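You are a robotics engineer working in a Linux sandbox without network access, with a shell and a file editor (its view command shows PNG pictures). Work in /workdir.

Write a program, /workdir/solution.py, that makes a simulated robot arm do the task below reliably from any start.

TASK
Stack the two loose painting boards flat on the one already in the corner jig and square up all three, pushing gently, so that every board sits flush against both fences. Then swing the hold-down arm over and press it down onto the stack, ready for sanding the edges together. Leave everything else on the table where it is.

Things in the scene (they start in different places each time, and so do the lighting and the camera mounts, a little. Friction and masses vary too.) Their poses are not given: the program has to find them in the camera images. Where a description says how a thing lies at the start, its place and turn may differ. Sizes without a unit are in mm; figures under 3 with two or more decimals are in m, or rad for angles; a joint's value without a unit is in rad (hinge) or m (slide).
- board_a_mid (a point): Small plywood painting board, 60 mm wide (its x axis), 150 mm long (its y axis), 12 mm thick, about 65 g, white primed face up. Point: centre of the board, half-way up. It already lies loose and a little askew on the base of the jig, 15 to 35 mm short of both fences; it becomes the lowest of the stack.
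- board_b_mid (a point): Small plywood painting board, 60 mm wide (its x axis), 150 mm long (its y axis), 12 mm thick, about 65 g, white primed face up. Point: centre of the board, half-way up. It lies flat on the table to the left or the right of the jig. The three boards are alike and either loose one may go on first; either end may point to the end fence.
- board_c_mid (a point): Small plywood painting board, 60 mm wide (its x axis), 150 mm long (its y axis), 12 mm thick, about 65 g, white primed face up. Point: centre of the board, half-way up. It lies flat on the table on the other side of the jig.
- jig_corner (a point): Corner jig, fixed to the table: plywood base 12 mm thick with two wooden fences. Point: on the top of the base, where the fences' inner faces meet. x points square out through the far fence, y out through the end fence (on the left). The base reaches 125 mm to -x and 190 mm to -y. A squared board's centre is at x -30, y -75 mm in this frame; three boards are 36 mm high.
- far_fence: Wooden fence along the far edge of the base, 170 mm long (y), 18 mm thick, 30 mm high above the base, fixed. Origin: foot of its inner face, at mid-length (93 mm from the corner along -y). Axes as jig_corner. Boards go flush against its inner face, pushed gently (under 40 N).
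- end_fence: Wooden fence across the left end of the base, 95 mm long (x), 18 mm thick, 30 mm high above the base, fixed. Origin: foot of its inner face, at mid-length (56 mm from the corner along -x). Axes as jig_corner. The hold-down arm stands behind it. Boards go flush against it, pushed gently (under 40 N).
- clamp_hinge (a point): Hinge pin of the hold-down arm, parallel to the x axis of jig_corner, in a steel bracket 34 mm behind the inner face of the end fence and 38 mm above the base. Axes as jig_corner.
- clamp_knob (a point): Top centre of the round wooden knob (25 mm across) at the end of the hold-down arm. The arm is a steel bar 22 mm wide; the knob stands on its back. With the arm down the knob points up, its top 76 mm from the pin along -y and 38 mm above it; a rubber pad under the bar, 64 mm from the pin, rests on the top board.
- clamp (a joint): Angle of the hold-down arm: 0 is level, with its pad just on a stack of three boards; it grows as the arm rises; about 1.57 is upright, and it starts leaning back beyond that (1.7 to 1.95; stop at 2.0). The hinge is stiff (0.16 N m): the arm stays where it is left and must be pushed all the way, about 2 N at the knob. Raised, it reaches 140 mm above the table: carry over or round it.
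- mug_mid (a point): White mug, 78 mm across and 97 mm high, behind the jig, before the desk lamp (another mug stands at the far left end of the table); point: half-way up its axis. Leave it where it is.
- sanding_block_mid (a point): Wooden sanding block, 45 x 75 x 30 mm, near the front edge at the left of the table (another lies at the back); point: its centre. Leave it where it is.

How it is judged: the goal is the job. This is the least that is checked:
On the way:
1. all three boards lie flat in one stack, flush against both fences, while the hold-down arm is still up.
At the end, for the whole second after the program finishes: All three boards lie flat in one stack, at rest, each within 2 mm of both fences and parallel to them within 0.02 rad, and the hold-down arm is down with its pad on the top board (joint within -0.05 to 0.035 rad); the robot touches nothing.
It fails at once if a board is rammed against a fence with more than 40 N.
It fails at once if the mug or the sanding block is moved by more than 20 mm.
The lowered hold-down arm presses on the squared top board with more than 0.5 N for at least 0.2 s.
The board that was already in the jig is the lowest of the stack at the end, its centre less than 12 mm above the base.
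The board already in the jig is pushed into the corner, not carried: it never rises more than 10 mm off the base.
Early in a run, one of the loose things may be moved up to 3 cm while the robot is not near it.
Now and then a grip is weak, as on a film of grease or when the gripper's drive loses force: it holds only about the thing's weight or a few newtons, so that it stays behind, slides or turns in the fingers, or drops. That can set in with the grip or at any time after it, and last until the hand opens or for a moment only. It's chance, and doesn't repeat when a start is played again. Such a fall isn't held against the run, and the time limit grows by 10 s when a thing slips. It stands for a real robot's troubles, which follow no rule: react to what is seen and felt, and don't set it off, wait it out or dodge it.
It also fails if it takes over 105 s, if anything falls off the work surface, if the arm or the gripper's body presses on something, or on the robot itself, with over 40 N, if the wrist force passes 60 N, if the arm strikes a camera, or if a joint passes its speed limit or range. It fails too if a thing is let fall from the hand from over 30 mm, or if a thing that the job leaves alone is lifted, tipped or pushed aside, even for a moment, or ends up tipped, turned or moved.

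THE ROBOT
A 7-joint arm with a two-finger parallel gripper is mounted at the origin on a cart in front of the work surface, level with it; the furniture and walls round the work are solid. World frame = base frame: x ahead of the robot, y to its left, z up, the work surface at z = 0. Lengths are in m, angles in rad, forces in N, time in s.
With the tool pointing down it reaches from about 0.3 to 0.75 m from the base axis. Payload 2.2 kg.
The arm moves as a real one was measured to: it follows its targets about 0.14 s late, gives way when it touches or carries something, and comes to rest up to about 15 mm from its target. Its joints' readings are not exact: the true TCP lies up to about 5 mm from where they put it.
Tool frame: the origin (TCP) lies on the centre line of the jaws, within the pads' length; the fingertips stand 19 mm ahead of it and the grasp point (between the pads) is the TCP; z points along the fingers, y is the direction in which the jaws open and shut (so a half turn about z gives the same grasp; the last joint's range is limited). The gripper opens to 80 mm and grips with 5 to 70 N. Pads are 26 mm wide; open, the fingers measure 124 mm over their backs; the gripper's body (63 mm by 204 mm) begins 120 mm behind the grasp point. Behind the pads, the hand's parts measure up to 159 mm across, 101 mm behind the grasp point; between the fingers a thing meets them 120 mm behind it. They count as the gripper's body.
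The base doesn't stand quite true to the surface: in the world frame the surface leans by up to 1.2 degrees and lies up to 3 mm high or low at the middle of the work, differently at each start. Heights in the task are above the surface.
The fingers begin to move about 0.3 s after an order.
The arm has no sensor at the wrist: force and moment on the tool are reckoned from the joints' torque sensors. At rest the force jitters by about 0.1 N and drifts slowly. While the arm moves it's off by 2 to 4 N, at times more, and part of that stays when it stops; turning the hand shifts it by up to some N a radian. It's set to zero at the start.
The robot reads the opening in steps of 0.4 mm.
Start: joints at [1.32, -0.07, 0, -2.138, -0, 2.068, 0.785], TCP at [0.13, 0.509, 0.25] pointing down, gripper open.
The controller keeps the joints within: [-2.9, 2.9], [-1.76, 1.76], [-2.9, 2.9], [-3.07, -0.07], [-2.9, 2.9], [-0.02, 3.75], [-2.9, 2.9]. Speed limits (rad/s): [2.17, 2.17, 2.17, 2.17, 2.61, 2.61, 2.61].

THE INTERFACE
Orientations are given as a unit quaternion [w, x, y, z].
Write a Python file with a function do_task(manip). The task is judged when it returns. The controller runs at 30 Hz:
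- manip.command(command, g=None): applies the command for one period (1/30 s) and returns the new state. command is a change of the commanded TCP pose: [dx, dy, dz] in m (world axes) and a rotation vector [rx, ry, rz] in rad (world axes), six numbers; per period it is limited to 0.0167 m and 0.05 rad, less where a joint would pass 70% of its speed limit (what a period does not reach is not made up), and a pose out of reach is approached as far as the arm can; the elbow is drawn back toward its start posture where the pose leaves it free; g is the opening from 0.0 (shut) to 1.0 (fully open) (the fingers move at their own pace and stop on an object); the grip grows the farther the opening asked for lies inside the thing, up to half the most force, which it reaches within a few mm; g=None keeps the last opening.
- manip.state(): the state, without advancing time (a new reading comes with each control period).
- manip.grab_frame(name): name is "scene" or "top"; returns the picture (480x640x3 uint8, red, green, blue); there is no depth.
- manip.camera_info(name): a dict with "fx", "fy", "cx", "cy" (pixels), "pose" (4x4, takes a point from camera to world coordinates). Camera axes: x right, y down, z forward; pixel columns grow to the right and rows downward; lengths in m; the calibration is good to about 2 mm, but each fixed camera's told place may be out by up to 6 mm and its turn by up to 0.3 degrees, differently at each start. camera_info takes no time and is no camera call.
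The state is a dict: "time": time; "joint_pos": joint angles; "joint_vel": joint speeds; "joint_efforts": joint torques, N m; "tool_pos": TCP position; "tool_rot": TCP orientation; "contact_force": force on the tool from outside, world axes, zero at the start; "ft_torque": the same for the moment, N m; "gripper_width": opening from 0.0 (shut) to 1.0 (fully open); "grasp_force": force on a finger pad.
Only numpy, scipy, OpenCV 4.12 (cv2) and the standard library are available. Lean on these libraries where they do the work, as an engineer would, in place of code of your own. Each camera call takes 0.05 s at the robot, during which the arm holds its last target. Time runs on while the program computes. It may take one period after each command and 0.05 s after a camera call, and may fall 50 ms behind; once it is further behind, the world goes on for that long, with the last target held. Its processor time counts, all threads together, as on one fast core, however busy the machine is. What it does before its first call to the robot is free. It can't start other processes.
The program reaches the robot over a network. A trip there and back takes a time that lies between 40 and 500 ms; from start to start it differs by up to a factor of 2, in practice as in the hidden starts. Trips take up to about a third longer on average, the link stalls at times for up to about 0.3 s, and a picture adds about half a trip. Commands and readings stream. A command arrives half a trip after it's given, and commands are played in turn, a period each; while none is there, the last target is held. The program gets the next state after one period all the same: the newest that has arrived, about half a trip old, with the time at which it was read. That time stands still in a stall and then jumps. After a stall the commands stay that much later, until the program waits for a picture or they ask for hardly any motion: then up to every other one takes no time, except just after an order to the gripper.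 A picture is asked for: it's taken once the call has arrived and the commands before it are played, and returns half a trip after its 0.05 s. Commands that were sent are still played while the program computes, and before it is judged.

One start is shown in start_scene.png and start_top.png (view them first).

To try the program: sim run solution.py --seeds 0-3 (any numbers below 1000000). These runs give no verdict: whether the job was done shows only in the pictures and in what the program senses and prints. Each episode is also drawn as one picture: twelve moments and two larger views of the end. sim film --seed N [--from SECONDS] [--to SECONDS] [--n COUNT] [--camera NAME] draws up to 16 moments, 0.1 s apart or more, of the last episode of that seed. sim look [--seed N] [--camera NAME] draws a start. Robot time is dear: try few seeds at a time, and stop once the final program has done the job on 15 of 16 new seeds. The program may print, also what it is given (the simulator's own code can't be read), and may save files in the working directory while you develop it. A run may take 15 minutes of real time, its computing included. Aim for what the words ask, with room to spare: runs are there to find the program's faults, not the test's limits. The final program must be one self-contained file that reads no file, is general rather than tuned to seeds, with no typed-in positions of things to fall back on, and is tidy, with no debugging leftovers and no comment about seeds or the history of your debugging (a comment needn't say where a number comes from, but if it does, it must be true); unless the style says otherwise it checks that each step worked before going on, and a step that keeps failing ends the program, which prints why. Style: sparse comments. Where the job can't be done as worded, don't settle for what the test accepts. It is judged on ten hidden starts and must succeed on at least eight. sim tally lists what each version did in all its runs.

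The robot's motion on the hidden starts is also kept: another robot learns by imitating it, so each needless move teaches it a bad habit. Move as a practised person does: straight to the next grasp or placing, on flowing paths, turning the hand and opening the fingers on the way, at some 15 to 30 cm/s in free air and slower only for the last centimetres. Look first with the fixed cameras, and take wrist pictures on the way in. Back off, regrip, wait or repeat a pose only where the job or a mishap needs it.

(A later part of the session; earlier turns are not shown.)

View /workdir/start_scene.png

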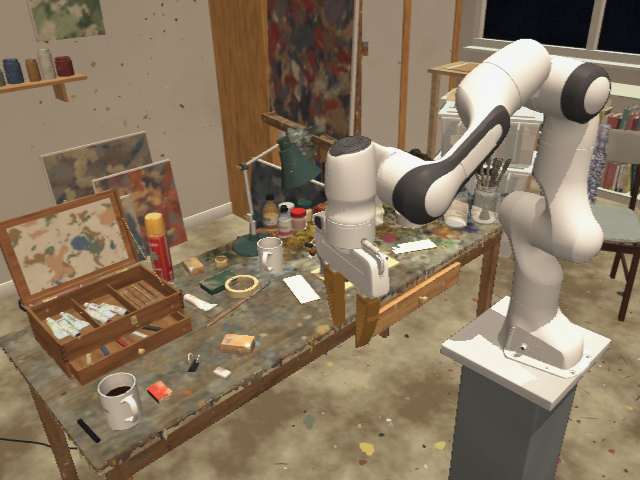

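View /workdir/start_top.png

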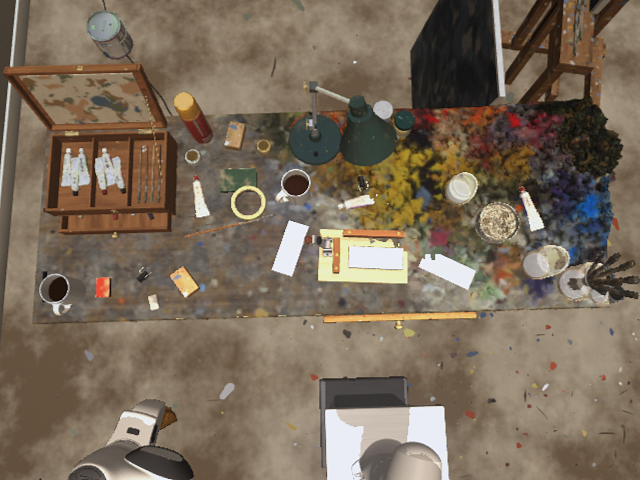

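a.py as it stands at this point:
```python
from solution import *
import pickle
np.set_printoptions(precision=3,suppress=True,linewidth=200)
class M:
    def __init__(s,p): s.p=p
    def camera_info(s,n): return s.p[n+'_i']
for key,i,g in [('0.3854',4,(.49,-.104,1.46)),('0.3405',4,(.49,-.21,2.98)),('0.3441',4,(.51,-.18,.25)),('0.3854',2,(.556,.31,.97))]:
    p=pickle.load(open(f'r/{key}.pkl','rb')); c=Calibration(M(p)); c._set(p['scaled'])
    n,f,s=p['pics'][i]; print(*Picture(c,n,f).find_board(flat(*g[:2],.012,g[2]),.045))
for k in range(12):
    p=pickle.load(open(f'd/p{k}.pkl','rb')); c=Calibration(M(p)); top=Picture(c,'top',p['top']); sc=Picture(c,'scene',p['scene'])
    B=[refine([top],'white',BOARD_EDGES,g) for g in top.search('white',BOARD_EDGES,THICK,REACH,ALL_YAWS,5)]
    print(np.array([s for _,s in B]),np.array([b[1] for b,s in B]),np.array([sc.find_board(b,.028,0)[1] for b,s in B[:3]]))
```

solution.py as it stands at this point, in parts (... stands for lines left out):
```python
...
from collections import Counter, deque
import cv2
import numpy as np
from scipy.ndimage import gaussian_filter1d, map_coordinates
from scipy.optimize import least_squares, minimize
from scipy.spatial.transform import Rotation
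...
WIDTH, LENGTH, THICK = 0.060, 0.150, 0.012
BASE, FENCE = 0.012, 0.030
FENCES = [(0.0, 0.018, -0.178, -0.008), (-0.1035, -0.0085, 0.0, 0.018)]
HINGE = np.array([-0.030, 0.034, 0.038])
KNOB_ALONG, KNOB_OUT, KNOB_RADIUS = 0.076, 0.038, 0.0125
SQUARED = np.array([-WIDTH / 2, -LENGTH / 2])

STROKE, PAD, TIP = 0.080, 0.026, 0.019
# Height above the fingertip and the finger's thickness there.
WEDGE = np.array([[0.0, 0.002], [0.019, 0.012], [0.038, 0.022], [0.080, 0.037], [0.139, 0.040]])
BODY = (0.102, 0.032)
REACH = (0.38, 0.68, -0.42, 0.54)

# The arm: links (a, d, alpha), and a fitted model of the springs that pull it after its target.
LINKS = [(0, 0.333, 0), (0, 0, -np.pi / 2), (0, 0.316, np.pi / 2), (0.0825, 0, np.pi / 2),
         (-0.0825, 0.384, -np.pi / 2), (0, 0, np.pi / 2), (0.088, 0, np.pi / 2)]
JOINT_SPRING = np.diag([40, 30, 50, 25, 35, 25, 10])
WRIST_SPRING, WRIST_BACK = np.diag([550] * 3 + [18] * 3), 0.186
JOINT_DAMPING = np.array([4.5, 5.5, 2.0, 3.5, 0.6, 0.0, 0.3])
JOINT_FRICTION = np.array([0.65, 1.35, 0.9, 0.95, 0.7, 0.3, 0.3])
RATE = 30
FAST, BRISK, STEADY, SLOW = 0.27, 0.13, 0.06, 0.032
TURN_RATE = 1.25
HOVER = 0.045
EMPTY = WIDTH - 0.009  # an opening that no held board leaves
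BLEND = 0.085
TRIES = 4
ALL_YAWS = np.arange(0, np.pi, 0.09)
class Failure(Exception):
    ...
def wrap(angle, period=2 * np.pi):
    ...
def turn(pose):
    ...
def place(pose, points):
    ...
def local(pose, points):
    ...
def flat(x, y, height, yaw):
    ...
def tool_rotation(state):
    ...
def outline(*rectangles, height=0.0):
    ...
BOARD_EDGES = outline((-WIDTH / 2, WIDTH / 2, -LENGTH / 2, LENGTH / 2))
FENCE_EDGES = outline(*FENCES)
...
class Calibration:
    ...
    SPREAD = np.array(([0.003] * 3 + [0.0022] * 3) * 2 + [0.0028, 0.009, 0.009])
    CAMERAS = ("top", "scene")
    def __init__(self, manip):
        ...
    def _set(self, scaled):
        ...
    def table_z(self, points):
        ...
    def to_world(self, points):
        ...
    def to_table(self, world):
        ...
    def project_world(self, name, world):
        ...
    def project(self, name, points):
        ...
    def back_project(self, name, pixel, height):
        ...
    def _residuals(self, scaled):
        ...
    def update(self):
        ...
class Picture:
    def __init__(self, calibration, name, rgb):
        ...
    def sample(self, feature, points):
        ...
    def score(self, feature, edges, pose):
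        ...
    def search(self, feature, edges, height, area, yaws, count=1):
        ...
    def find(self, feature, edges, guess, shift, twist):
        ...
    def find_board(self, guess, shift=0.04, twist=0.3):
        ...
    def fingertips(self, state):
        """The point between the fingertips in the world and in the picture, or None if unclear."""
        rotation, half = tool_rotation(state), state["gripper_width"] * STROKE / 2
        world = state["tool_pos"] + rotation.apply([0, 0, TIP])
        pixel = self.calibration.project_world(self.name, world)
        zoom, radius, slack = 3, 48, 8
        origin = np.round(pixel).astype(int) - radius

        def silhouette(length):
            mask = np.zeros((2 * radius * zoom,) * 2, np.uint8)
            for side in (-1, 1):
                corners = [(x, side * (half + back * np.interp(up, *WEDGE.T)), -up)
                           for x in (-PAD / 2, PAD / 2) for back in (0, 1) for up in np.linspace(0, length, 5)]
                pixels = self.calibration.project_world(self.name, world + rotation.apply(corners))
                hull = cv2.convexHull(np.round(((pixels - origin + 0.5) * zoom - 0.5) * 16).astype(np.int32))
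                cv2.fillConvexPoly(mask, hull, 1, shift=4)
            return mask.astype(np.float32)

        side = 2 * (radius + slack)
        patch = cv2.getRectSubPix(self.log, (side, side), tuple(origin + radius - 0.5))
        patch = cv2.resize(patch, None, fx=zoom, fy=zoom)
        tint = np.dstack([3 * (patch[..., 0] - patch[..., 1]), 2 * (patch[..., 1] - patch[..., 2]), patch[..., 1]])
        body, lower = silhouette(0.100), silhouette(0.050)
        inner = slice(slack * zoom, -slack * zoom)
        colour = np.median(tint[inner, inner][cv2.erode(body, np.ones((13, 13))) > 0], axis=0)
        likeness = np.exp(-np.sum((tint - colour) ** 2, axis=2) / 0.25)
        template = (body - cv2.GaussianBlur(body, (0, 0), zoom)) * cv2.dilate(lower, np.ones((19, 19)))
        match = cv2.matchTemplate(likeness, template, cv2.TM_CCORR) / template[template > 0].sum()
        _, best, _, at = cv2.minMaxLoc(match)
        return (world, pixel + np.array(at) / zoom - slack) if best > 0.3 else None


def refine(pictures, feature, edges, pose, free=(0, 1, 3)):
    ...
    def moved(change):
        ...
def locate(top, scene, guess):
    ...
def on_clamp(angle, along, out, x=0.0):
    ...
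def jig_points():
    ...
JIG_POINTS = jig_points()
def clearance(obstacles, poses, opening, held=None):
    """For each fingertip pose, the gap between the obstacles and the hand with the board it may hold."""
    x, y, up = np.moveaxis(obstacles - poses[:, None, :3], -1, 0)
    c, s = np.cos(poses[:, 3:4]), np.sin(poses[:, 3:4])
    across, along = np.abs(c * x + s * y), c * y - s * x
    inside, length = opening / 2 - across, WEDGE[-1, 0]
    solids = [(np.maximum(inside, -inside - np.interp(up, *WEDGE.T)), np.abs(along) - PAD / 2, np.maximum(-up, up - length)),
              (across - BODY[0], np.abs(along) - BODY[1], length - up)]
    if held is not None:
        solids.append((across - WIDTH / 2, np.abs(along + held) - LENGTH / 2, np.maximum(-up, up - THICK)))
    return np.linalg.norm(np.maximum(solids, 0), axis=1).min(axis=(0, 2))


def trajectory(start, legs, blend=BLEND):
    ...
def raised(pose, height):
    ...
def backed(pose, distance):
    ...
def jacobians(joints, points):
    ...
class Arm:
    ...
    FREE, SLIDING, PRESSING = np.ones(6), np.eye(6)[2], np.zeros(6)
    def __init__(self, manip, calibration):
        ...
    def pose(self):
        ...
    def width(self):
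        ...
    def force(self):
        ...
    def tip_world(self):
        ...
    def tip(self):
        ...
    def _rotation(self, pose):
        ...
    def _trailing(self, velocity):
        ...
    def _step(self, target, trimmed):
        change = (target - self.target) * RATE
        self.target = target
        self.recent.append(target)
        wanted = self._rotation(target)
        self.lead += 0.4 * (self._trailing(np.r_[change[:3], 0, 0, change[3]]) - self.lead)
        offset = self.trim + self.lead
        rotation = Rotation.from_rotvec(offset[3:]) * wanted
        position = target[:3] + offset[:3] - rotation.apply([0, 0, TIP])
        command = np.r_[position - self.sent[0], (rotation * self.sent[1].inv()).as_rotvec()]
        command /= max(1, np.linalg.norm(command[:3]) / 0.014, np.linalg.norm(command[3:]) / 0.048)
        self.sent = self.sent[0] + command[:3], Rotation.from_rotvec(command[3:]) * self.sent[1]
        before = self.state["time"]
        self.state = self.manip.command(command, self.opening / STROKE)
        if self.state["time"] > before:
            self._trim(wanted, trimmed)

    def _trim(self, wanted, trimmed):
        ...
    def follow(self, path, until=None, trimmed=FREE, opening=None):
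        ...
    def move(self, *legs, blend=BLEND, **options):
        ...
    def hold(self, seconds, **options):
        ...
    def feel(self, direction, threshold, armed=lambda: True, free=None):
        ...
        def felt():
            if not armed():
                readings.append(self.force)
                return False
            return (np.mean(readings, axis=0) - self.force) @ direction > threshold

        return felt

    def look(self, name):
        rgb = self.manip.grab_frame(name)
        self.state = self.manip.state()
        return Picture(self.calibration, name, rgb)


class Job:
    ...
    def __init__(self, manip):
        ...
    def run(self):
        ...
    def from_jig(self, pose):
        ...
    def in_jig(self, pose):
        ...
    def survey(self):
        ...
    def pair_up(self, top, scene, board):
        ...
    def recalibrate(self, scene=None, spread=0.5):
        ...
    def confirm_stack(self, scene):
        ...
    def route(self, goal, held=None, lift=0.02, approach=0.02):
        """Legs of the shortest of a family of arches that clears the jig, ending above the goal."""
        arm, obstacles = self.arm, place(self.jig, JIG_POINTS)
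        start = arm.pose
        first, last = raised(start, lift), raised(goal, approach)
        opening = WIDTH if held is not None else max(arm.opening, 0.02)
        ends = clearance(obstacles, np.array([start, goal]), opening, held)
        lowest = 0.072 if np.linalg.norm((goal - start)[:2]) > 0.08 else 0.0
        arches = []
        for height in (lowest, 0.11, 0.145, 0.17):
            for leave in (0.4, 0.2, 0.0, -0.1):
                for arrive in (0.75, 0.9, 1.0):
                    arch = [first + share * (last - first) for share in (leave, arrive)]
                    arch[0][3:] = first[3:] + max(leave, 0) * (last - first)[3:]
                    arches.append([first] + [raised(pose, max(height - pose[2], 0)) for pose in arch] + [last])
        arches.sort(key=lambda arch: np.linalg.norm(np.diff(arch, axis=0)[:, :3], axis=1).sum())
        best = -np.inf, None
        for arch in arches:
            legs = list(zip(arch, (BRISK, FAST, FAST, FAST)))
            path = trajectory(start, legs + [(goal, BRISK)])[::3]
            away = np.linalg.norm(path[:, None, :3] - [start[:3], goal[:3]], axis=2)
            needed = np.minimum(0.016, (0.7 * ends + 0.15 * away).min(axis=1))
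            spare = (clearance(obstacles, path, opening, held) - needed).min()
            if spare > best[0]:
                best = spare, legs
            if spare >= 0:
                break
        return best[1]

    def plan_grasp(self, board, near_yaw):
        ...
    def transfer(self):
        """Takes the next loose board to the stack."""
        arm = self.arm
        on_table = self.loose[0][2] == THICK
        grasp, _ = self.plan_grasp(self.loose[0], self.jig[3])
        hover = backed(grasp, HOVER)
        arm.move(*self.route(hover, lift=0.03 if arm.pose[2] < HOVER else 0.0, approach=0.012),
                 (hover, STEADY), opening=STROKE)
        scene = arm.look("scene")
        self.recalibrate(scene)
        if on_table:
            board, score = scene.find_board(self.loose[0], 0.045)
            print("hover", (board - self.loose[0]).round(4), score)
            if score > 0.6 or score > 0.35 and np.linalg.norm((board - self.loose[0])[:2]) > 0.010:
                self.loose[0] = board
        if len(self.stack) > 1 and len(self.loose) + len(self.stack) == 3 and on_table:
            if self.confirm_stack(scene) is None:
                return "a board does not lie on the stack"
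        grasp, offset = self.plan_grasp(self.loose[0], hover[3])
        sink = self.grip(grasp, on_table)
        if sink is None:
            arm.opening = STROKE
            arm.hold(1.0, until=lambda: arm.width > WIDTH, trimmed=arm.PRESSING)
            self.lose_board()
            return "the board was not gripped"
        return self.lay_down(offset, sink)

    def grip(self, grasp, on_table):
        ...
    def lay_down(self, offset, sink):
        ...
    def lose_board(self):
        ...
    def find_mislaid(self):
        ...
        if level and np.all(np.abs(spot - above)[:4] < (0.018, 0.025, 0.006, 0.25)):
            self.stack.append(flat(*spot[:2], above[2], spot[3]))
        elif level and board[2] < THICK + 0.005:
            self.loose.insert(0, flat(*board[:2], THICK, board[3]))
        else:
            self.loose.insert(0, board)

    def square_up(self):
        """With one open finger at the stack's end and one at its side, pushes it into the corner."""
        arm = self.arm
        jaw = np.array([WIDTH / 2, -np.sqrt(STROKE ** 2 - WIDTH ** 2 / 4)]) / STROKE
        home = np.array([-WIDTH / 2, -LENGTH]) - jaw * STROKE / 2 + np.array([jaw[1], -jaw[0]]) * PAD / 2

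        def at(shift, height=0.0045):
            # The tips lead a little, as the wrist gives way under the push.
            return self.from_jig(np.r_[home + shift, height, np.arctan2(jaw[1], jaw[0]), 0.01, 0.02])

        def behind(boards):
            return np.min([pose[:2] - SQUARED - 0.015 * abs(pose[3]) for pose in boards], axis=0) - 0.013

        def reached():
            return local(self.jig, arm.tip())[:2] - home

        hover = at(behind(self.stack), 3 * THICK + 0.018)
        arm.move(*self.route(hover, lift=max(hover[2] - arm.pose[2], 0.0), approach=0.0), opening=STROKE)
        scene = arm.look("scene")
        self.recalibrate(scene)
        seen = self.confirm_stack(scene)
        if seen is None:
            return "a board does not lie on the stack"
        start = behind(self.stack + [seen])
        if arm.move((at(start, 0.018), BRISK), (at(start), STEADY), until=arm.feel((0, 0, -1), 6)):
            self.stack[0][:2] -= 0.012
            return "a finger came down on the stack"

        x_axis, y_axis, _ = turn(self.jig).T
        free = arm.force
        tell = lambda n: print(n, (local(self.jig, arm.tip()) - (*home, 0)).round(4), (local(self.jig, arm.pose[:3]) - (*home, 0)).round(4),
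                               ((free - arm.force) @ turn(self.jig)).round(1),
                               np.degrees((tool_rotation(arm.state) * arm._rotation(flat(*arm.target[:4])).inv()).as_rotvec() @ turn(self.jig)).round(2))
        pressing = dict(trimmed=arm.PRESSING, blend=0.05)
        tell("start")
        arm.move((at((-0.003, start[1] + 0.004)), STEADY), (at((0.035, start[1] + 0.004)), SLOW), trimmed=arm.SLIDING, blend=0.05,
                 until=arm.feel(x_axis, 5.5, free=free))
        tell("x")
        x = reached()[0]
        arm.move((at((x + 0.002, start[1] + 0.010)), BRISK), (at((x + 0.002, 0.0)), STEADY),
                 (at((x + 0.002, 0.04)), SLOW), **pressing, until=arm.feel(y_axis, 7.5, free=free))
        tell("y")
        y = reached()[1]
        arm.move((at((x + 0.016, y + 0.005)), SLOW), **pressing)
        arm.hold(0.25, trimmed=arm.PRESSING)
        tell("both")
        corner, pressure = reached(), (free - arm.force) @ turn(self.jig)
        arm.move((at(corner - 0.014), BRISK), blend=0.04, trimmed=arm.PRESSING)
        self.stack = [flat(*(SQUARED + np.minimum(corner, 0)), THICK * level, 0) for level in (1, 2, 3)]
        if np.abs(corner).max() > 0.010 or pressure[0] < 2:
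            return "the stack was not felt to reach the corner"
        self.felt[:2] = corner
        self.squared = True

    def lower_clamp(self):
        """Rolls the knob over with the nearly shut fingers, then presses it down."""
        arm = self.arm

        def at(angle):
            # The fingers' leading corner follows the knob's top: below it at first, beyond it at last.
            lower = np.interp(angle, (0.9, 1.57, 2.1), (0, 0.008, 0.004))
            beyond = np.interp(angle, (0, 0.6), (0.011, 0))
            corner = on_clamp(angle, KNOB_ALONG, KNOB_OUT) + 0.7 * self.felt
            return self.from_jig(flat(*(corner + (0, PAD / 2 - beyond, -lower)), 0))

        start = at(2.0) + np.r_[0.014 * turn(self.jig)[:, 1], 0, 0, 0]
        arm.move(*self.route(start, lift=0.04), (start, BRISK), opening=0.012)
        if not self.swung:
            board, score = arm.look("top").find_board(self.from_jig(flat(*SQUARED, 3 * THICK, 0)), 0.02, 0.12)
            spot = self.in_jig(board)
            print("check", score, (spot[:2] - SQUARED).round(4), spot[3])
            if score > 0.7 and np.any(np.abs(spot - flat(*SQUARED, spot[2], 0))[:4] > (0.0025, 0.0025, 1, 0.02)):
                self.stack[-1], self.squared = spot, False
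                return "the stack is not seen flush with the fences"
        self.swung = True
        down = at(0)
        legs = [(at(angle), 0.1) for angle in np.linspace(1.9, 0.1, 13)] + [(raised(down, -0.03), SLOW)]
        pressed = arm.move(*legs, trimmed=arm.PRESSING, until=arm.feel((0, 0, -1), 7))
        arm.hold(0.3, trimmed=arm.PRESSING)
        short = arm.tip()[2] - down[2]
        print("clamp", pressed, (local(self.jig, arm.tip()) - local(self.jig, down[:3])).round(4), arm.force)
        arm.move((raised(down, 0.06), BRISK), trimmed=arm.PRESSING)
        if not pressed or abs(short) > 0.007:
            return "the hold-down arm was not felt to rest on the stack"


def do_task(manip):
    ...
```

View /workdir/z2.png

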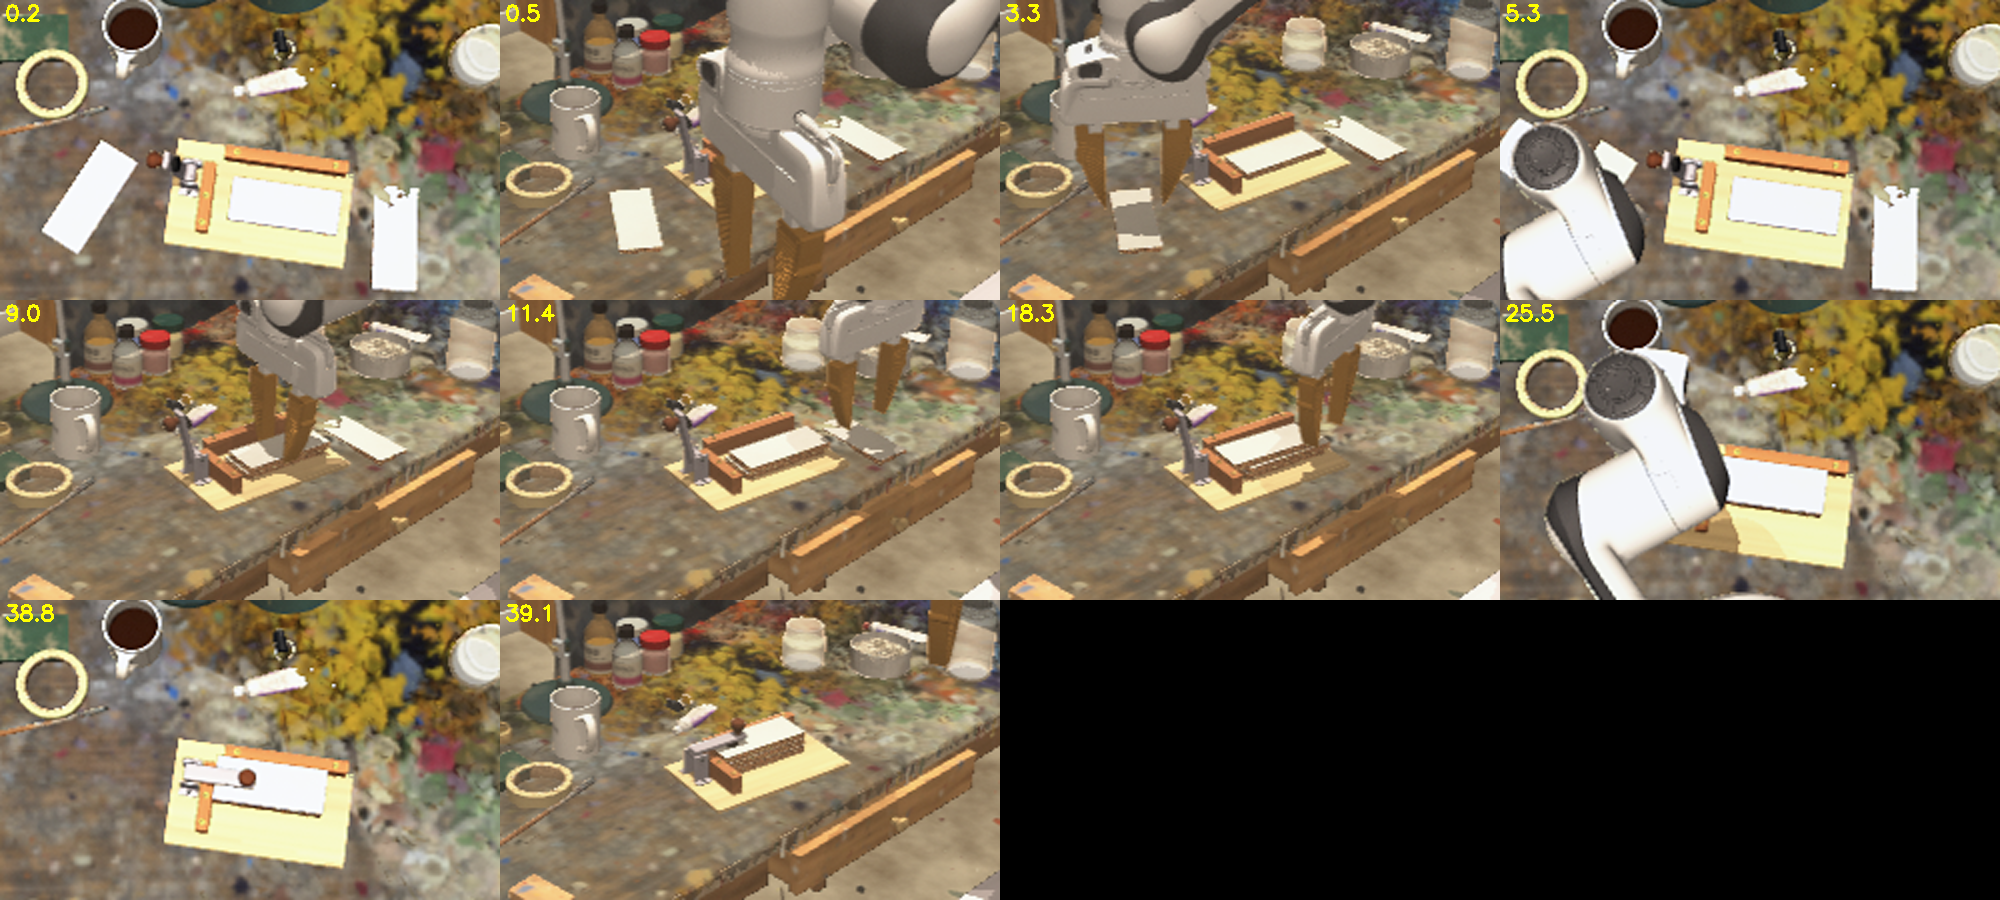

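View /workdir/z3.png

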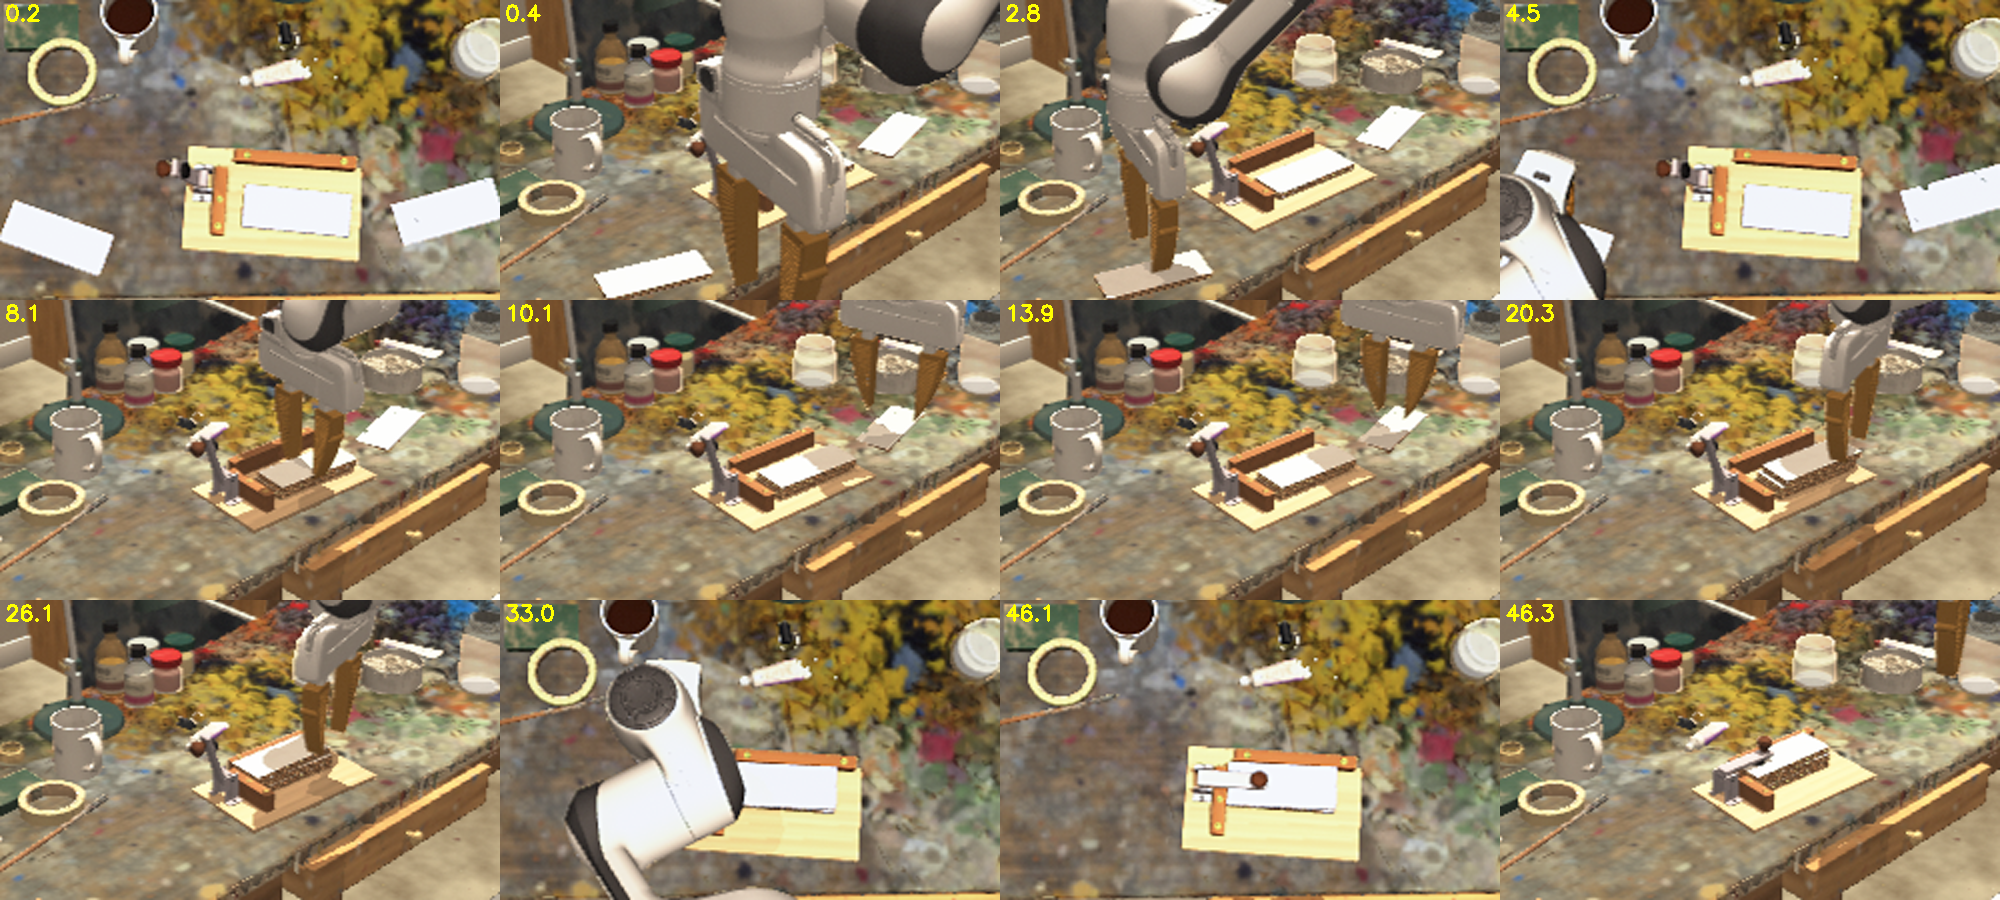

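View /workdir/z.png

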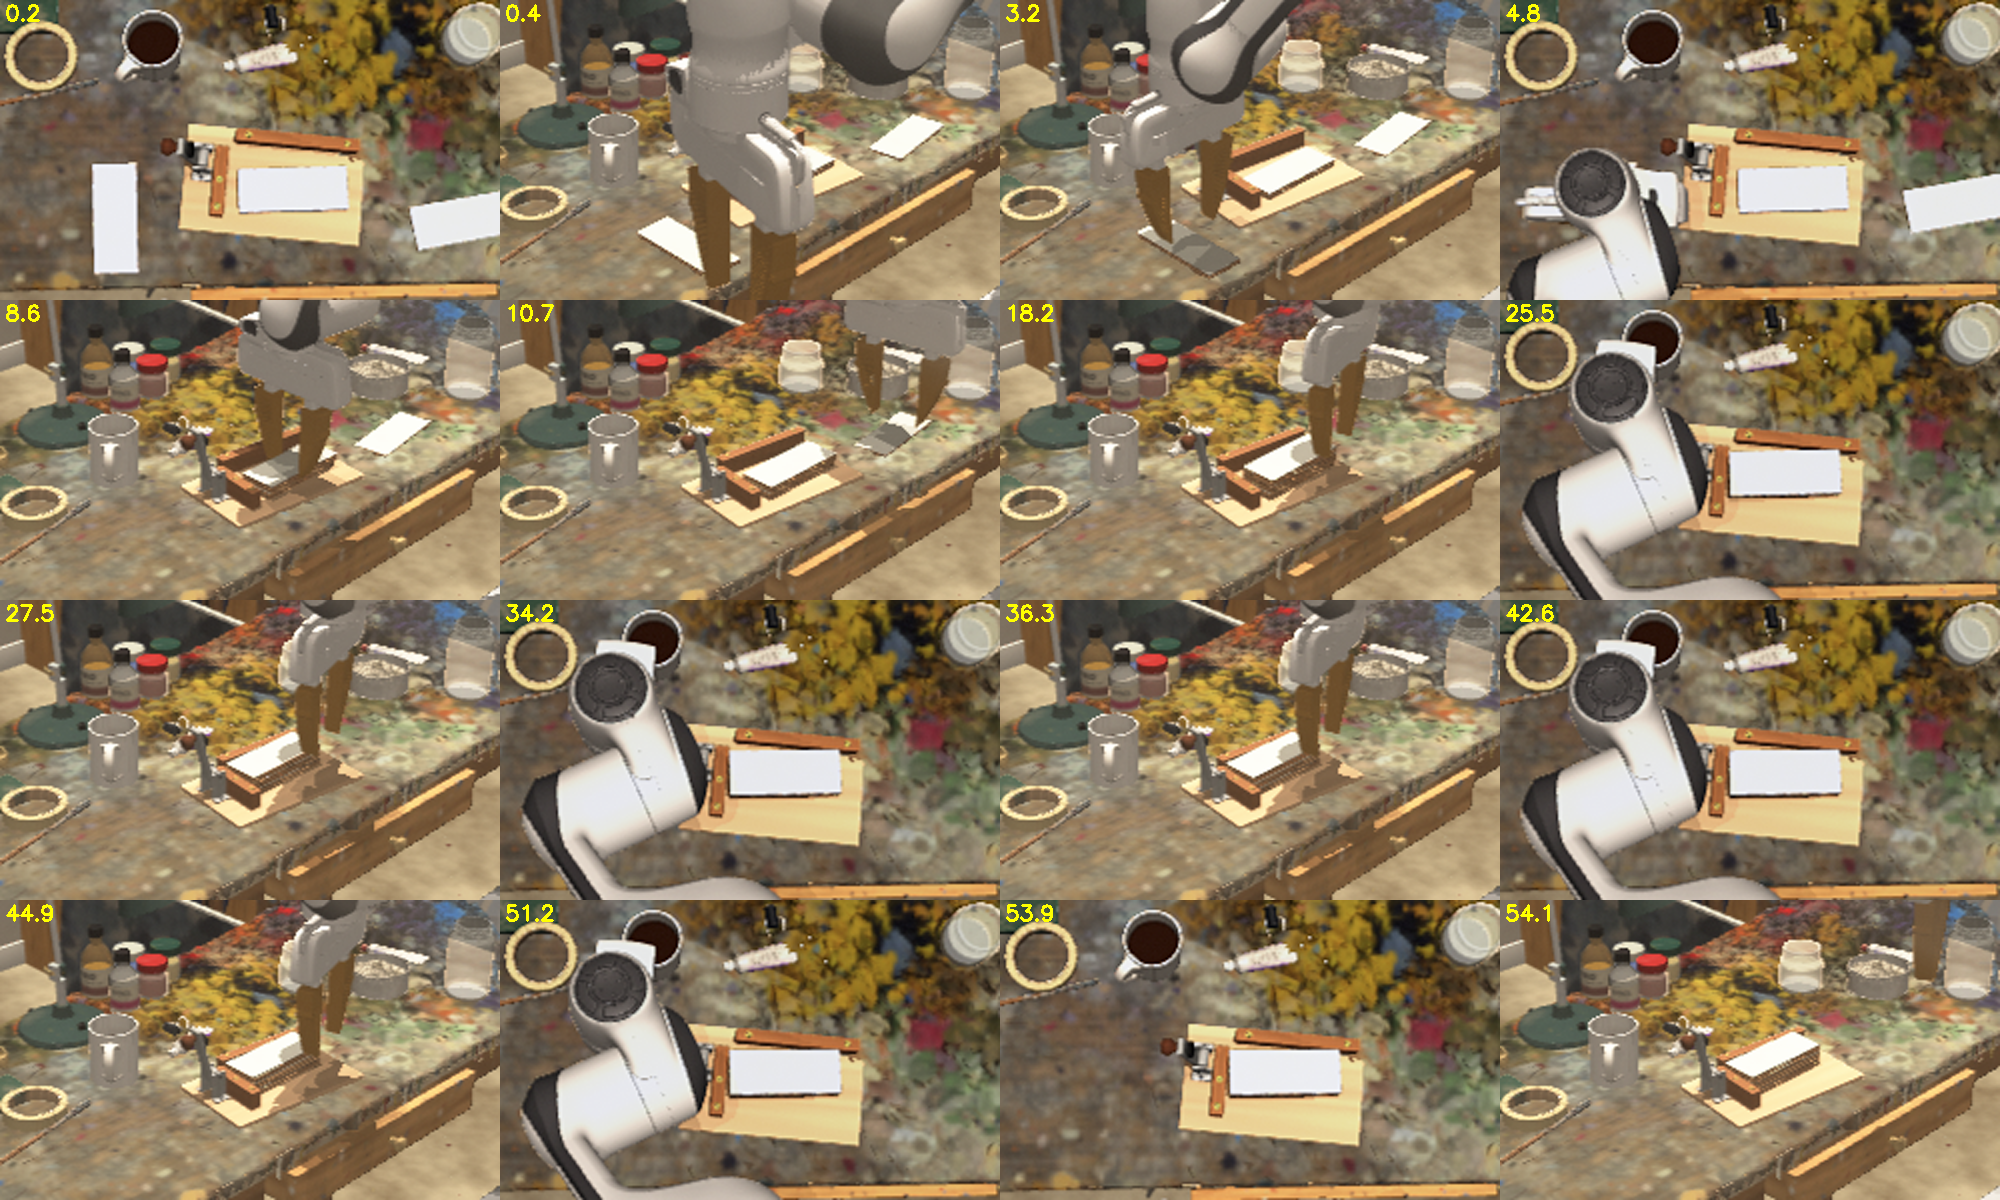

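```bash
cd /workdir; python3 - <<'E'
s=open('solution.py').read()
def rep(a,b):
    global s
    assert s.count(a)==1,a
    s=s.replace(a,b)
rep('''    inside, length = opening / 2 - across, WEDGE[-1, 0]
    solids = [(np.maximum(inside, -inside - np.interp(up, *WEDGE.T)), np.abs(along) - PAD / 2, np.maximum(-up, up - length)),''','''    length = WEDGE[-1, 0]
    solids = [(across - opening / 2 - np.interp(up, *WEDGE.T), np.abs(along) - PAD / 2, np.maximum(-up, up - length)),''')
rep("opening = WIDTH if held is not None else max(arm.opening, 0.02)","opening = STROKE if held is None else WIDTH")
rep('''            if score > 0.6 or score > 0.35 and np.linalg.norm((board - self.loose[0])[:2]) > 0.010:
''','''            if score > 0.6 or score > max(0.35, refine([scene], "white", BOARD_EDGES, self.loose[0])[1] + 0.15):
''')
rep('''rotation.apply([0, 0, TIP])
        pixel =''','''rotation.apply([0, 0, SEEN_TIP])
        pixel =''')
rep("STROKE, PAD, TIP = 0.080, 0.026, 0.019\n","STROKE, PAD, TIP = 0.080, 0.026, 0.019\nSEEN_TIP = TIP - 0.0025  # the thin end of a finger fades in a picture\n")
rep("half + back * np.interp(up, *WEDGE.T)","half + back * np.interp(up, *WEDGE.T)")
rep('''    def look(self, name):''','''    def blocked(self, direction, free):
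        """A test for having been stopped by a force against the direction."""
        places = deque(maxlen=5)

        def stopped():
            places.append(self.tip_world() @ direction)
            force = (free - self.force) @ direction
            return force > 15 or force > 6.5 and len(places) == places.maxlen and np.ptp(places) < 0.0012

        return stopped

    def look(self, name):''')
a=s.index("    def square_up"); b=s.index("    def lower_clamp")
s=s[:a]+'''    def square_up(self):
        """Pushes the stack's side to the far fence with both open fingers, then swings one
        finger round its free end and slides it to the end fence, guided by the other."""
        arm = self.arm
        swung = np.arcsin(WIDTH / 2 / STROKE)
        home = np.array([-WIDTH, STROKE * np.cos(swung) - LENGTH])

        def guide_offset(swing):
            return place(flat(0, 0, 0, swing), (PAD / 2, STROKE / 2, 0))[:2]

        def at(x, y, swing=0.0, height=0.0045):
            """The guiding finger's front edge this far from home. The tips lead, as the wrist gives way."""
            return self.from_jig(np.r_[home + (x, y) - guide_offset(swing), height, swing - np.pi / 2, 0.01, 0.02])

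        def reached(swing):
            return local(self.jig, arm.tip())[:2] + guide_offset(swing) - home

        def extent(boards):
            gaps = np.array([pose[:2] - SQUARED for pose in boards])
            side = min(gap - 0.055 * abs(pose[3]) for gap, pose in zip(gaps[:, 0], boards))
            return side - 0.011, gaps[:, 1].mean() + STROKE / 2, gaps[:, 1].min() - 0.013

        side, middle, end = extent(self.stack)
        hover = at(side, middle, height=3 * THICK + 0.018)
        arm.move(*self.route(hover, lift=max(hover[2] - arm.pose[2], 0.0), approach=0.0), opening=STROKE)
        scene = arm.look("scene")
        self.recalibrate(scene)
        seen = self.confirm_stack(scene)
        if seen is None:
            return "a board does not lie on the stack"
        side, middle, end = extent(self.stack + [seen])
        if arm.move((at(side, middle, height=0.018), BRISK), (at(side, middle), STEADY), until=arm.feel((0, 0, -1), 6)):
            self.stack[0][:2] -= 0.012
            return "a finger came down on the stack"

        x_axis, y_axis, _ = turn(self.jig).T
        free = arm.force
        tell = lambda n, w: print(n, reached(w).round(4), round(arm.tip()[2] - BASE, 4), ((free - arm.force) @ turn(self.jig)).round(1),
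                               np.degrees((tool_rotation(arm.state) * arm._rotation(flat(*arm.target[:4])).inv()).as_rotvec() @ turn(self.jig)).round(2))
        tell("start", 0)
        arm.move((at(0.0, middle), STEADY), (at(0.045, middle), SLOW),
                 blend=0.05, trimmed=arm.SLIDING, until=arm.blocked(x_axis, free))
        tell("x", 0)
        x = reached(0.0)[0]
        arm.move((at(x - 0.009, middle), BRISK), (at(x - 0.009, end - 0.005), BRISK), (at(x - 0.003, end, swung), BRISK),
                 (at(x, end + 0.015, swung), STEADY), (at(x, 0.0, swung), STEADY), (at(x, 0.045, swung), SLOW),
                 blend=0.06, trimmed=arm.SLIDING, until=self.after(lambda: arm.pose[3] > self.jig[3] + swung - np.pi / 2 - 0.001,
                                                                   arm.blocked(y_axis, free)))
        tell("y", swung)
        y = reached(swung)[1]
        arm.move((at(x + 0.015, y + 0.006, swung), 1.5 * SLOW), blend=0.05, trimmed=arm.PRESSING)
        arm.hold(0.2, trimmed=arm.PRESSING)
        tell("both", swung)
        corner, pressure = reached(swung), (free - arm.force) @ x_axis
        arm.move((at(*(corner - 0.013), swung), BRISK), blend=0.04, trimmed=arm.PRESSING)
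        self.stack = [flat(*(SQUARED + np.minimum(corner, 0)), THICK * level, 0) for level in (1, 2, 3)]
        if np.abs(corner).max() > 0.011 or pressure < 2:
            return "the stack was not felt to reach the corner"
        self.felt[:2] = corner
        self.squared = True

'''+s[b:]
rep('''until=self.after(lambda: arm.pose[3] > self.jig[3] + swung - np.pi / 2 - 0.001,
                                                                   arm.blocked(y_axis, free)))''','until=arm.blocked(y_axis, free))')
open('solution.py','w').write(s)
E
cat > fin.py <<'E'
import sys,pickle,glob,os
from solution import *
keys=sys.argv[1:]; L=[]
for key in keys:
    p=pickle.load(open(f'r/{key}.pkl','rb'))
    class M:
        def camera_info(s,n): return p[n+'_i']
    c=Calibration(M()); c._set(p['scaled']); col=[]
    for n,f,s in p['pics'][-2:]:
        o=c.project(n,place(p['jig'],(-.035,-.06,.025))).astype(int)-[42,27]
        col.append(cv2.resize(f[o[1]:o[1]+54,o[0]:o[0]+84,::-1],None,fx=6,fy=6,interpolation=cv2.INTER_CUBIC))
    z=np.vstack(col); cv2.putText(z,key,(5,25),0,.8,(0,255,255),2); L.append(z)
while len(L)%4: L.append(L[0]*0)
cv2.imwrite('z.png',np.vstack([np.hstack(L[i:i+4]) for i in range(0,len(L),4)]))
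E
cat > go.sh <<'E'
cat solution.py wrap.txt > dev.py; sim run dev.py --seeds $1 > out.txt; grep -v drawn out.txt | grep -Ev "${2:-zzzz}"; python3 fin.py $(grep ' key ' out.txt | awk '{print $3}')
E
sed -i 's/traceback.print_exc(); //' wrap.txt; sh go.sh 4-7 ' (first|grip|laid) '
```

View /workdir/z.png

```text
seed 4: ran (35.1 s, 0.1 s of it while the program computed)
  peaks (forces smoothed over 0.04 s; joint_speed as a share of its limit): {'wrist_N': 18.73, 'joint_speed': 0.49}
  printed:
    3.3 hover [0.0001 0.0002 0.     0.0145 0.     0.    ] 0.7659059762954712
    4.6 touch True [-0.0015  0.0026  0.0024]
    8.7 down [-0.0015 -0.0033  0.0054] 0.0543 35.04091992974281
    9.1 next [ 0.0101 -0.0053  0.     -0.0125  0.      0.    ] 0.7139341831207275
    11.5 hover [-0.0014  0.0002  0.     -0.0045  0.      0.    ] 0.38362398743629456
    11.5 stack [-0.053  -0.0996  0.024  -0.0062  0.      0.    ] [-0.053  -0.1024  0.024   0.017   0.      0.    ] 0.954533040523529
    12.6 touch True [0.0011 0.0002 0.0016]
    15.7 down [-0.0032  0.0004 -0.0005] 0.0559 35.00637122302578
    18.6 stack [-0.053  -0.0996  0.036  -0.0062  0.      0.    ] [-0.0582 -0.1015  0.036  -0.0135  0.      0.    ] 0.7210729122161865
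    19.4 start [-0.0388  0.0148] 0.0095 [0. 0. 0.] [ 0.93 -1.16  1.19]
    20.9 x [0.005  0.0189] 0.005 [ 6.5  1.4 -3.7] [ 0.56 -0.31 -0.28]
    23.2 y [0.0039 0.0002] 0.0034 [0.1 6.7 0.1] [ 1.13 -0.76 -0.73]
    24.0 both [ 0.0053 -0.    ] 0.0034 [ 7.2  4.9 -2.1] [ 0.62  0.8  -0.96]
    26.9 check 0.9958086609840393 [-0.0001  0.0004] 0.008670623304307234
    30.2 clamp True [ 0.0027  0.0044 -0.0049] [-1.40964183  0.14507408  9.72849242]
    31.2 END
    33.7 FINAL 0 0.95 [0.4 0.2] -0.0016
    33.7 key 0.3854
seed 5: ran (32.98 s, 0.1 s of it while the program computed)
  peaks (forces smoothed over 0.04 s; joint_speed as a share of its limit): {'wrist_N': 10.18, 'joint_speed': 0.48}
  printed:
    2.8 hover [-0.001  -0.0009  0.      0.0095  0.      0.    ] 0.7742208242416382
    3.9 touch True [-0.0018  0.0003  0.0034]
    7.7 down [ 0.0005 -0.0003 -0.0018] 0.0571 35.01194357872009
    8.1 next [ 0.0169 -0.0099  0.      0.0102  0.      0.    ] 0.9155890941619873
    10.1 hover [ 0.0009  0.0002  0.     -0.0055  0.      0.    ] 0.7178474068641663
    10.1 stack [-0.0612 -0.0999  0.024  -0.0322  0.      0.    ] [-0.0642 -0.0946  0.024  -0.0413  0.      0.    ] 0.8385558128356934
    11.4 touch True [-0.0003  0.0004 -0.0031]
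    14.2 down [-0.0032  0.0011  0.0009] 0.0571 34.88785207271576
    16.9 stack [-0.0612 -0.0999  0.036  -0.0322  0.      0.    ] [-0.0684 -0.1033  0.036  -0.0241  0.      0.    ] 0.7369141578674316
    17.8 start [-0.0491  0.0149] 0.0074 [0. 0. 0.] [ 0.98 -1.08  0.02]
    19.4 x [0.0049 0.0192] 0.0052 [ 6.5  0.8 -5.8] [ 1.04 -0.04 -0.56]
    21.7 y [ 0.0047 -0.0039] 0.0032 [-0.6  6.5  0.6] [ 1.1  -0.81 -0.59]
    22.5 both [ 0.006  -0.0041] 0.003 [ 6.4  2.9 -2.4] [ 0.89  0.8  -0.5 ]
    25.3 check 0.9957858324050903 [ 0.0002 -0.0013] 0.017870116964234573
    28.4 clamp True [ 0.0034  0.0047 -0.0027] [-2.11523255 -1.1960483   8.74750364]
    29.3 END
    31.6 FINAL 0 0.95 [ 0.  -1.3] 0.0199
    31.6 key 0.3441
seed 6: ran (34.38 s, 0.19 s of it while the program computed)
  peaks (forces smoothed over 0.04 s; joint_speed as a share of its limit): {'wrist_N': 12.02, 'joint_speed': 0.47}
  printed:
    3.4 hover [-0.0002  0.0003  0.      0.0026  0.      0.    ] 0.8826313614845276
    4.5 touch True [-0.0011  0.0006  0.0038]
    8.4 down [ 0.0011  0.0002 -0.0007] 0.0571 21.134209233350703
    8.8 next [-0.0177 -0.0099  0.      0.0101  0.      0.    ] 0.9009174704551697
    10.8 hover [ 0.0003  0.0013  0.     -0.0044  0.      0.    ] 0.7725206613540649
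    10.8 stack [-0.053  -0.0969  0.024   0.0243  0.      0.    ] [-0.0489 -0.097   0.024   0.0349  0.      0.    ] 0.9763298034667969
    12.0 touch True [-0.0009  0.001   0.0031]
    14.6 down [-0.005   0.0031  0.0065] 0.0555 34.992814511060715
    17.9 stack [-0.053  -0.0969  0.036   0.0243  0.      0.    ] [-0.0547 -0.094   0.036  -0.0213  0.      0.    ] 0.7280420064926147
    18.8 start [-0.0383  0.0177] 0.0072 [0. 0. 0.] [ 1.09 -1.21 -0.17]
    20.1 x [0.0002 0.0203] 0.0046 [ 6.7 -1.1 -3.7] [ 1.22 -0.17 -0.44]
    22.5 y [-0.0011 -0.0005] 0.0035 [ 1.7  6.7 -0.1] [ 1.05 -0.9  -1.44]
    23.4 both [-0.     -0.0011] 0.0036 [ 6.6  2.5 -2.4] [ 0.74  0.3  -1.57]
    26.4 check 0.99717777967453 [-0.0011 -0.0003] -0.0045970820942935475
    29.6 clamp True [ 0.0008  0.0052 -0.0053] [-3.84012929  0.04561911 10.75401568]
    30.6 END
    33.0 FINAL 0 0.95 [-0.7  0. ] -0.0085
    33.0 key 0.3715
seed 7: ran (34.51 s, 0.07 s of it while the program computed)
  peaks (forces smoothed over 0.04 s; joint_speed as a share of its limit): {'wrist_N': 14.76, 'joint_speed': 0.62}
  printed:
    3.2 hover [ 0.0029 -0.0033  0.     -0.0171  0.      0.    ] 0.7533921003341675
    4.2 touch True [0.0007 0.0009 0.0029]
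    8.1 down [-0.0017 -0.0012 -0.0005] 0.0575 34.9149414896965
    8.5 next [ 0.0204  0.0106  0.     -0.0123  0.      0.    ] 0.9343851804733276
    10.6 hover [ 0.      0.0002  0.     -0.0084  0.      0.    ] 0.7128631472587585
    10.6 stack [-0.0577 -0.0927  0.024   0.1191  0.      0.    ] [-0.0603 -0.0945  0.024   0.125   0.      0.    ] 0.9581946730613708
    12.2 touch True [ 0.0005  0.0009 -0.0019]
    15.2 down [-0.0055  0.004   0.0043] 0.0575 34.848789274692535
    18.4 stack [-0.0577 -0.0927  0.036   0.1191  0.      0.    ] [-0.0617 -0.0919  0.036   0.1401  0.      0.    ] 0.819625735282898
    19.3 start [-0.0534  0.0229] 0.0089 [0. 0. 0.] [ 1.02 -1.2  -1.27]
    20.9 x [-0.0006  0.0288] 0.0048 [ 7.3  0.6 -3.8] [ 1.06 -0.15 -0.99]
    23.1 y [-0.0036  0.0012] 0.0032 [-0.1  6.5  0.4] [ 1.17 -0.99 -0.89]
    23.9 both [-0.0001  0.0011] 0.0035 [4.1 3.8 1.4] [ 1.02  0.38 -1.12]
    26.7 check 0.9987450242042542 [-0.0005 -0.0004] -0.0021316225091785324
    29.8 clamp True [ 0.0004  0.0056 -0.0023] [-3.34299991  0.70170973 10.77641042]
    30.8 END
    33.1 FINAL 0 0.95 [-0.3 -0.2] -0.0048
    33.1 key 0.3553
4 run
```

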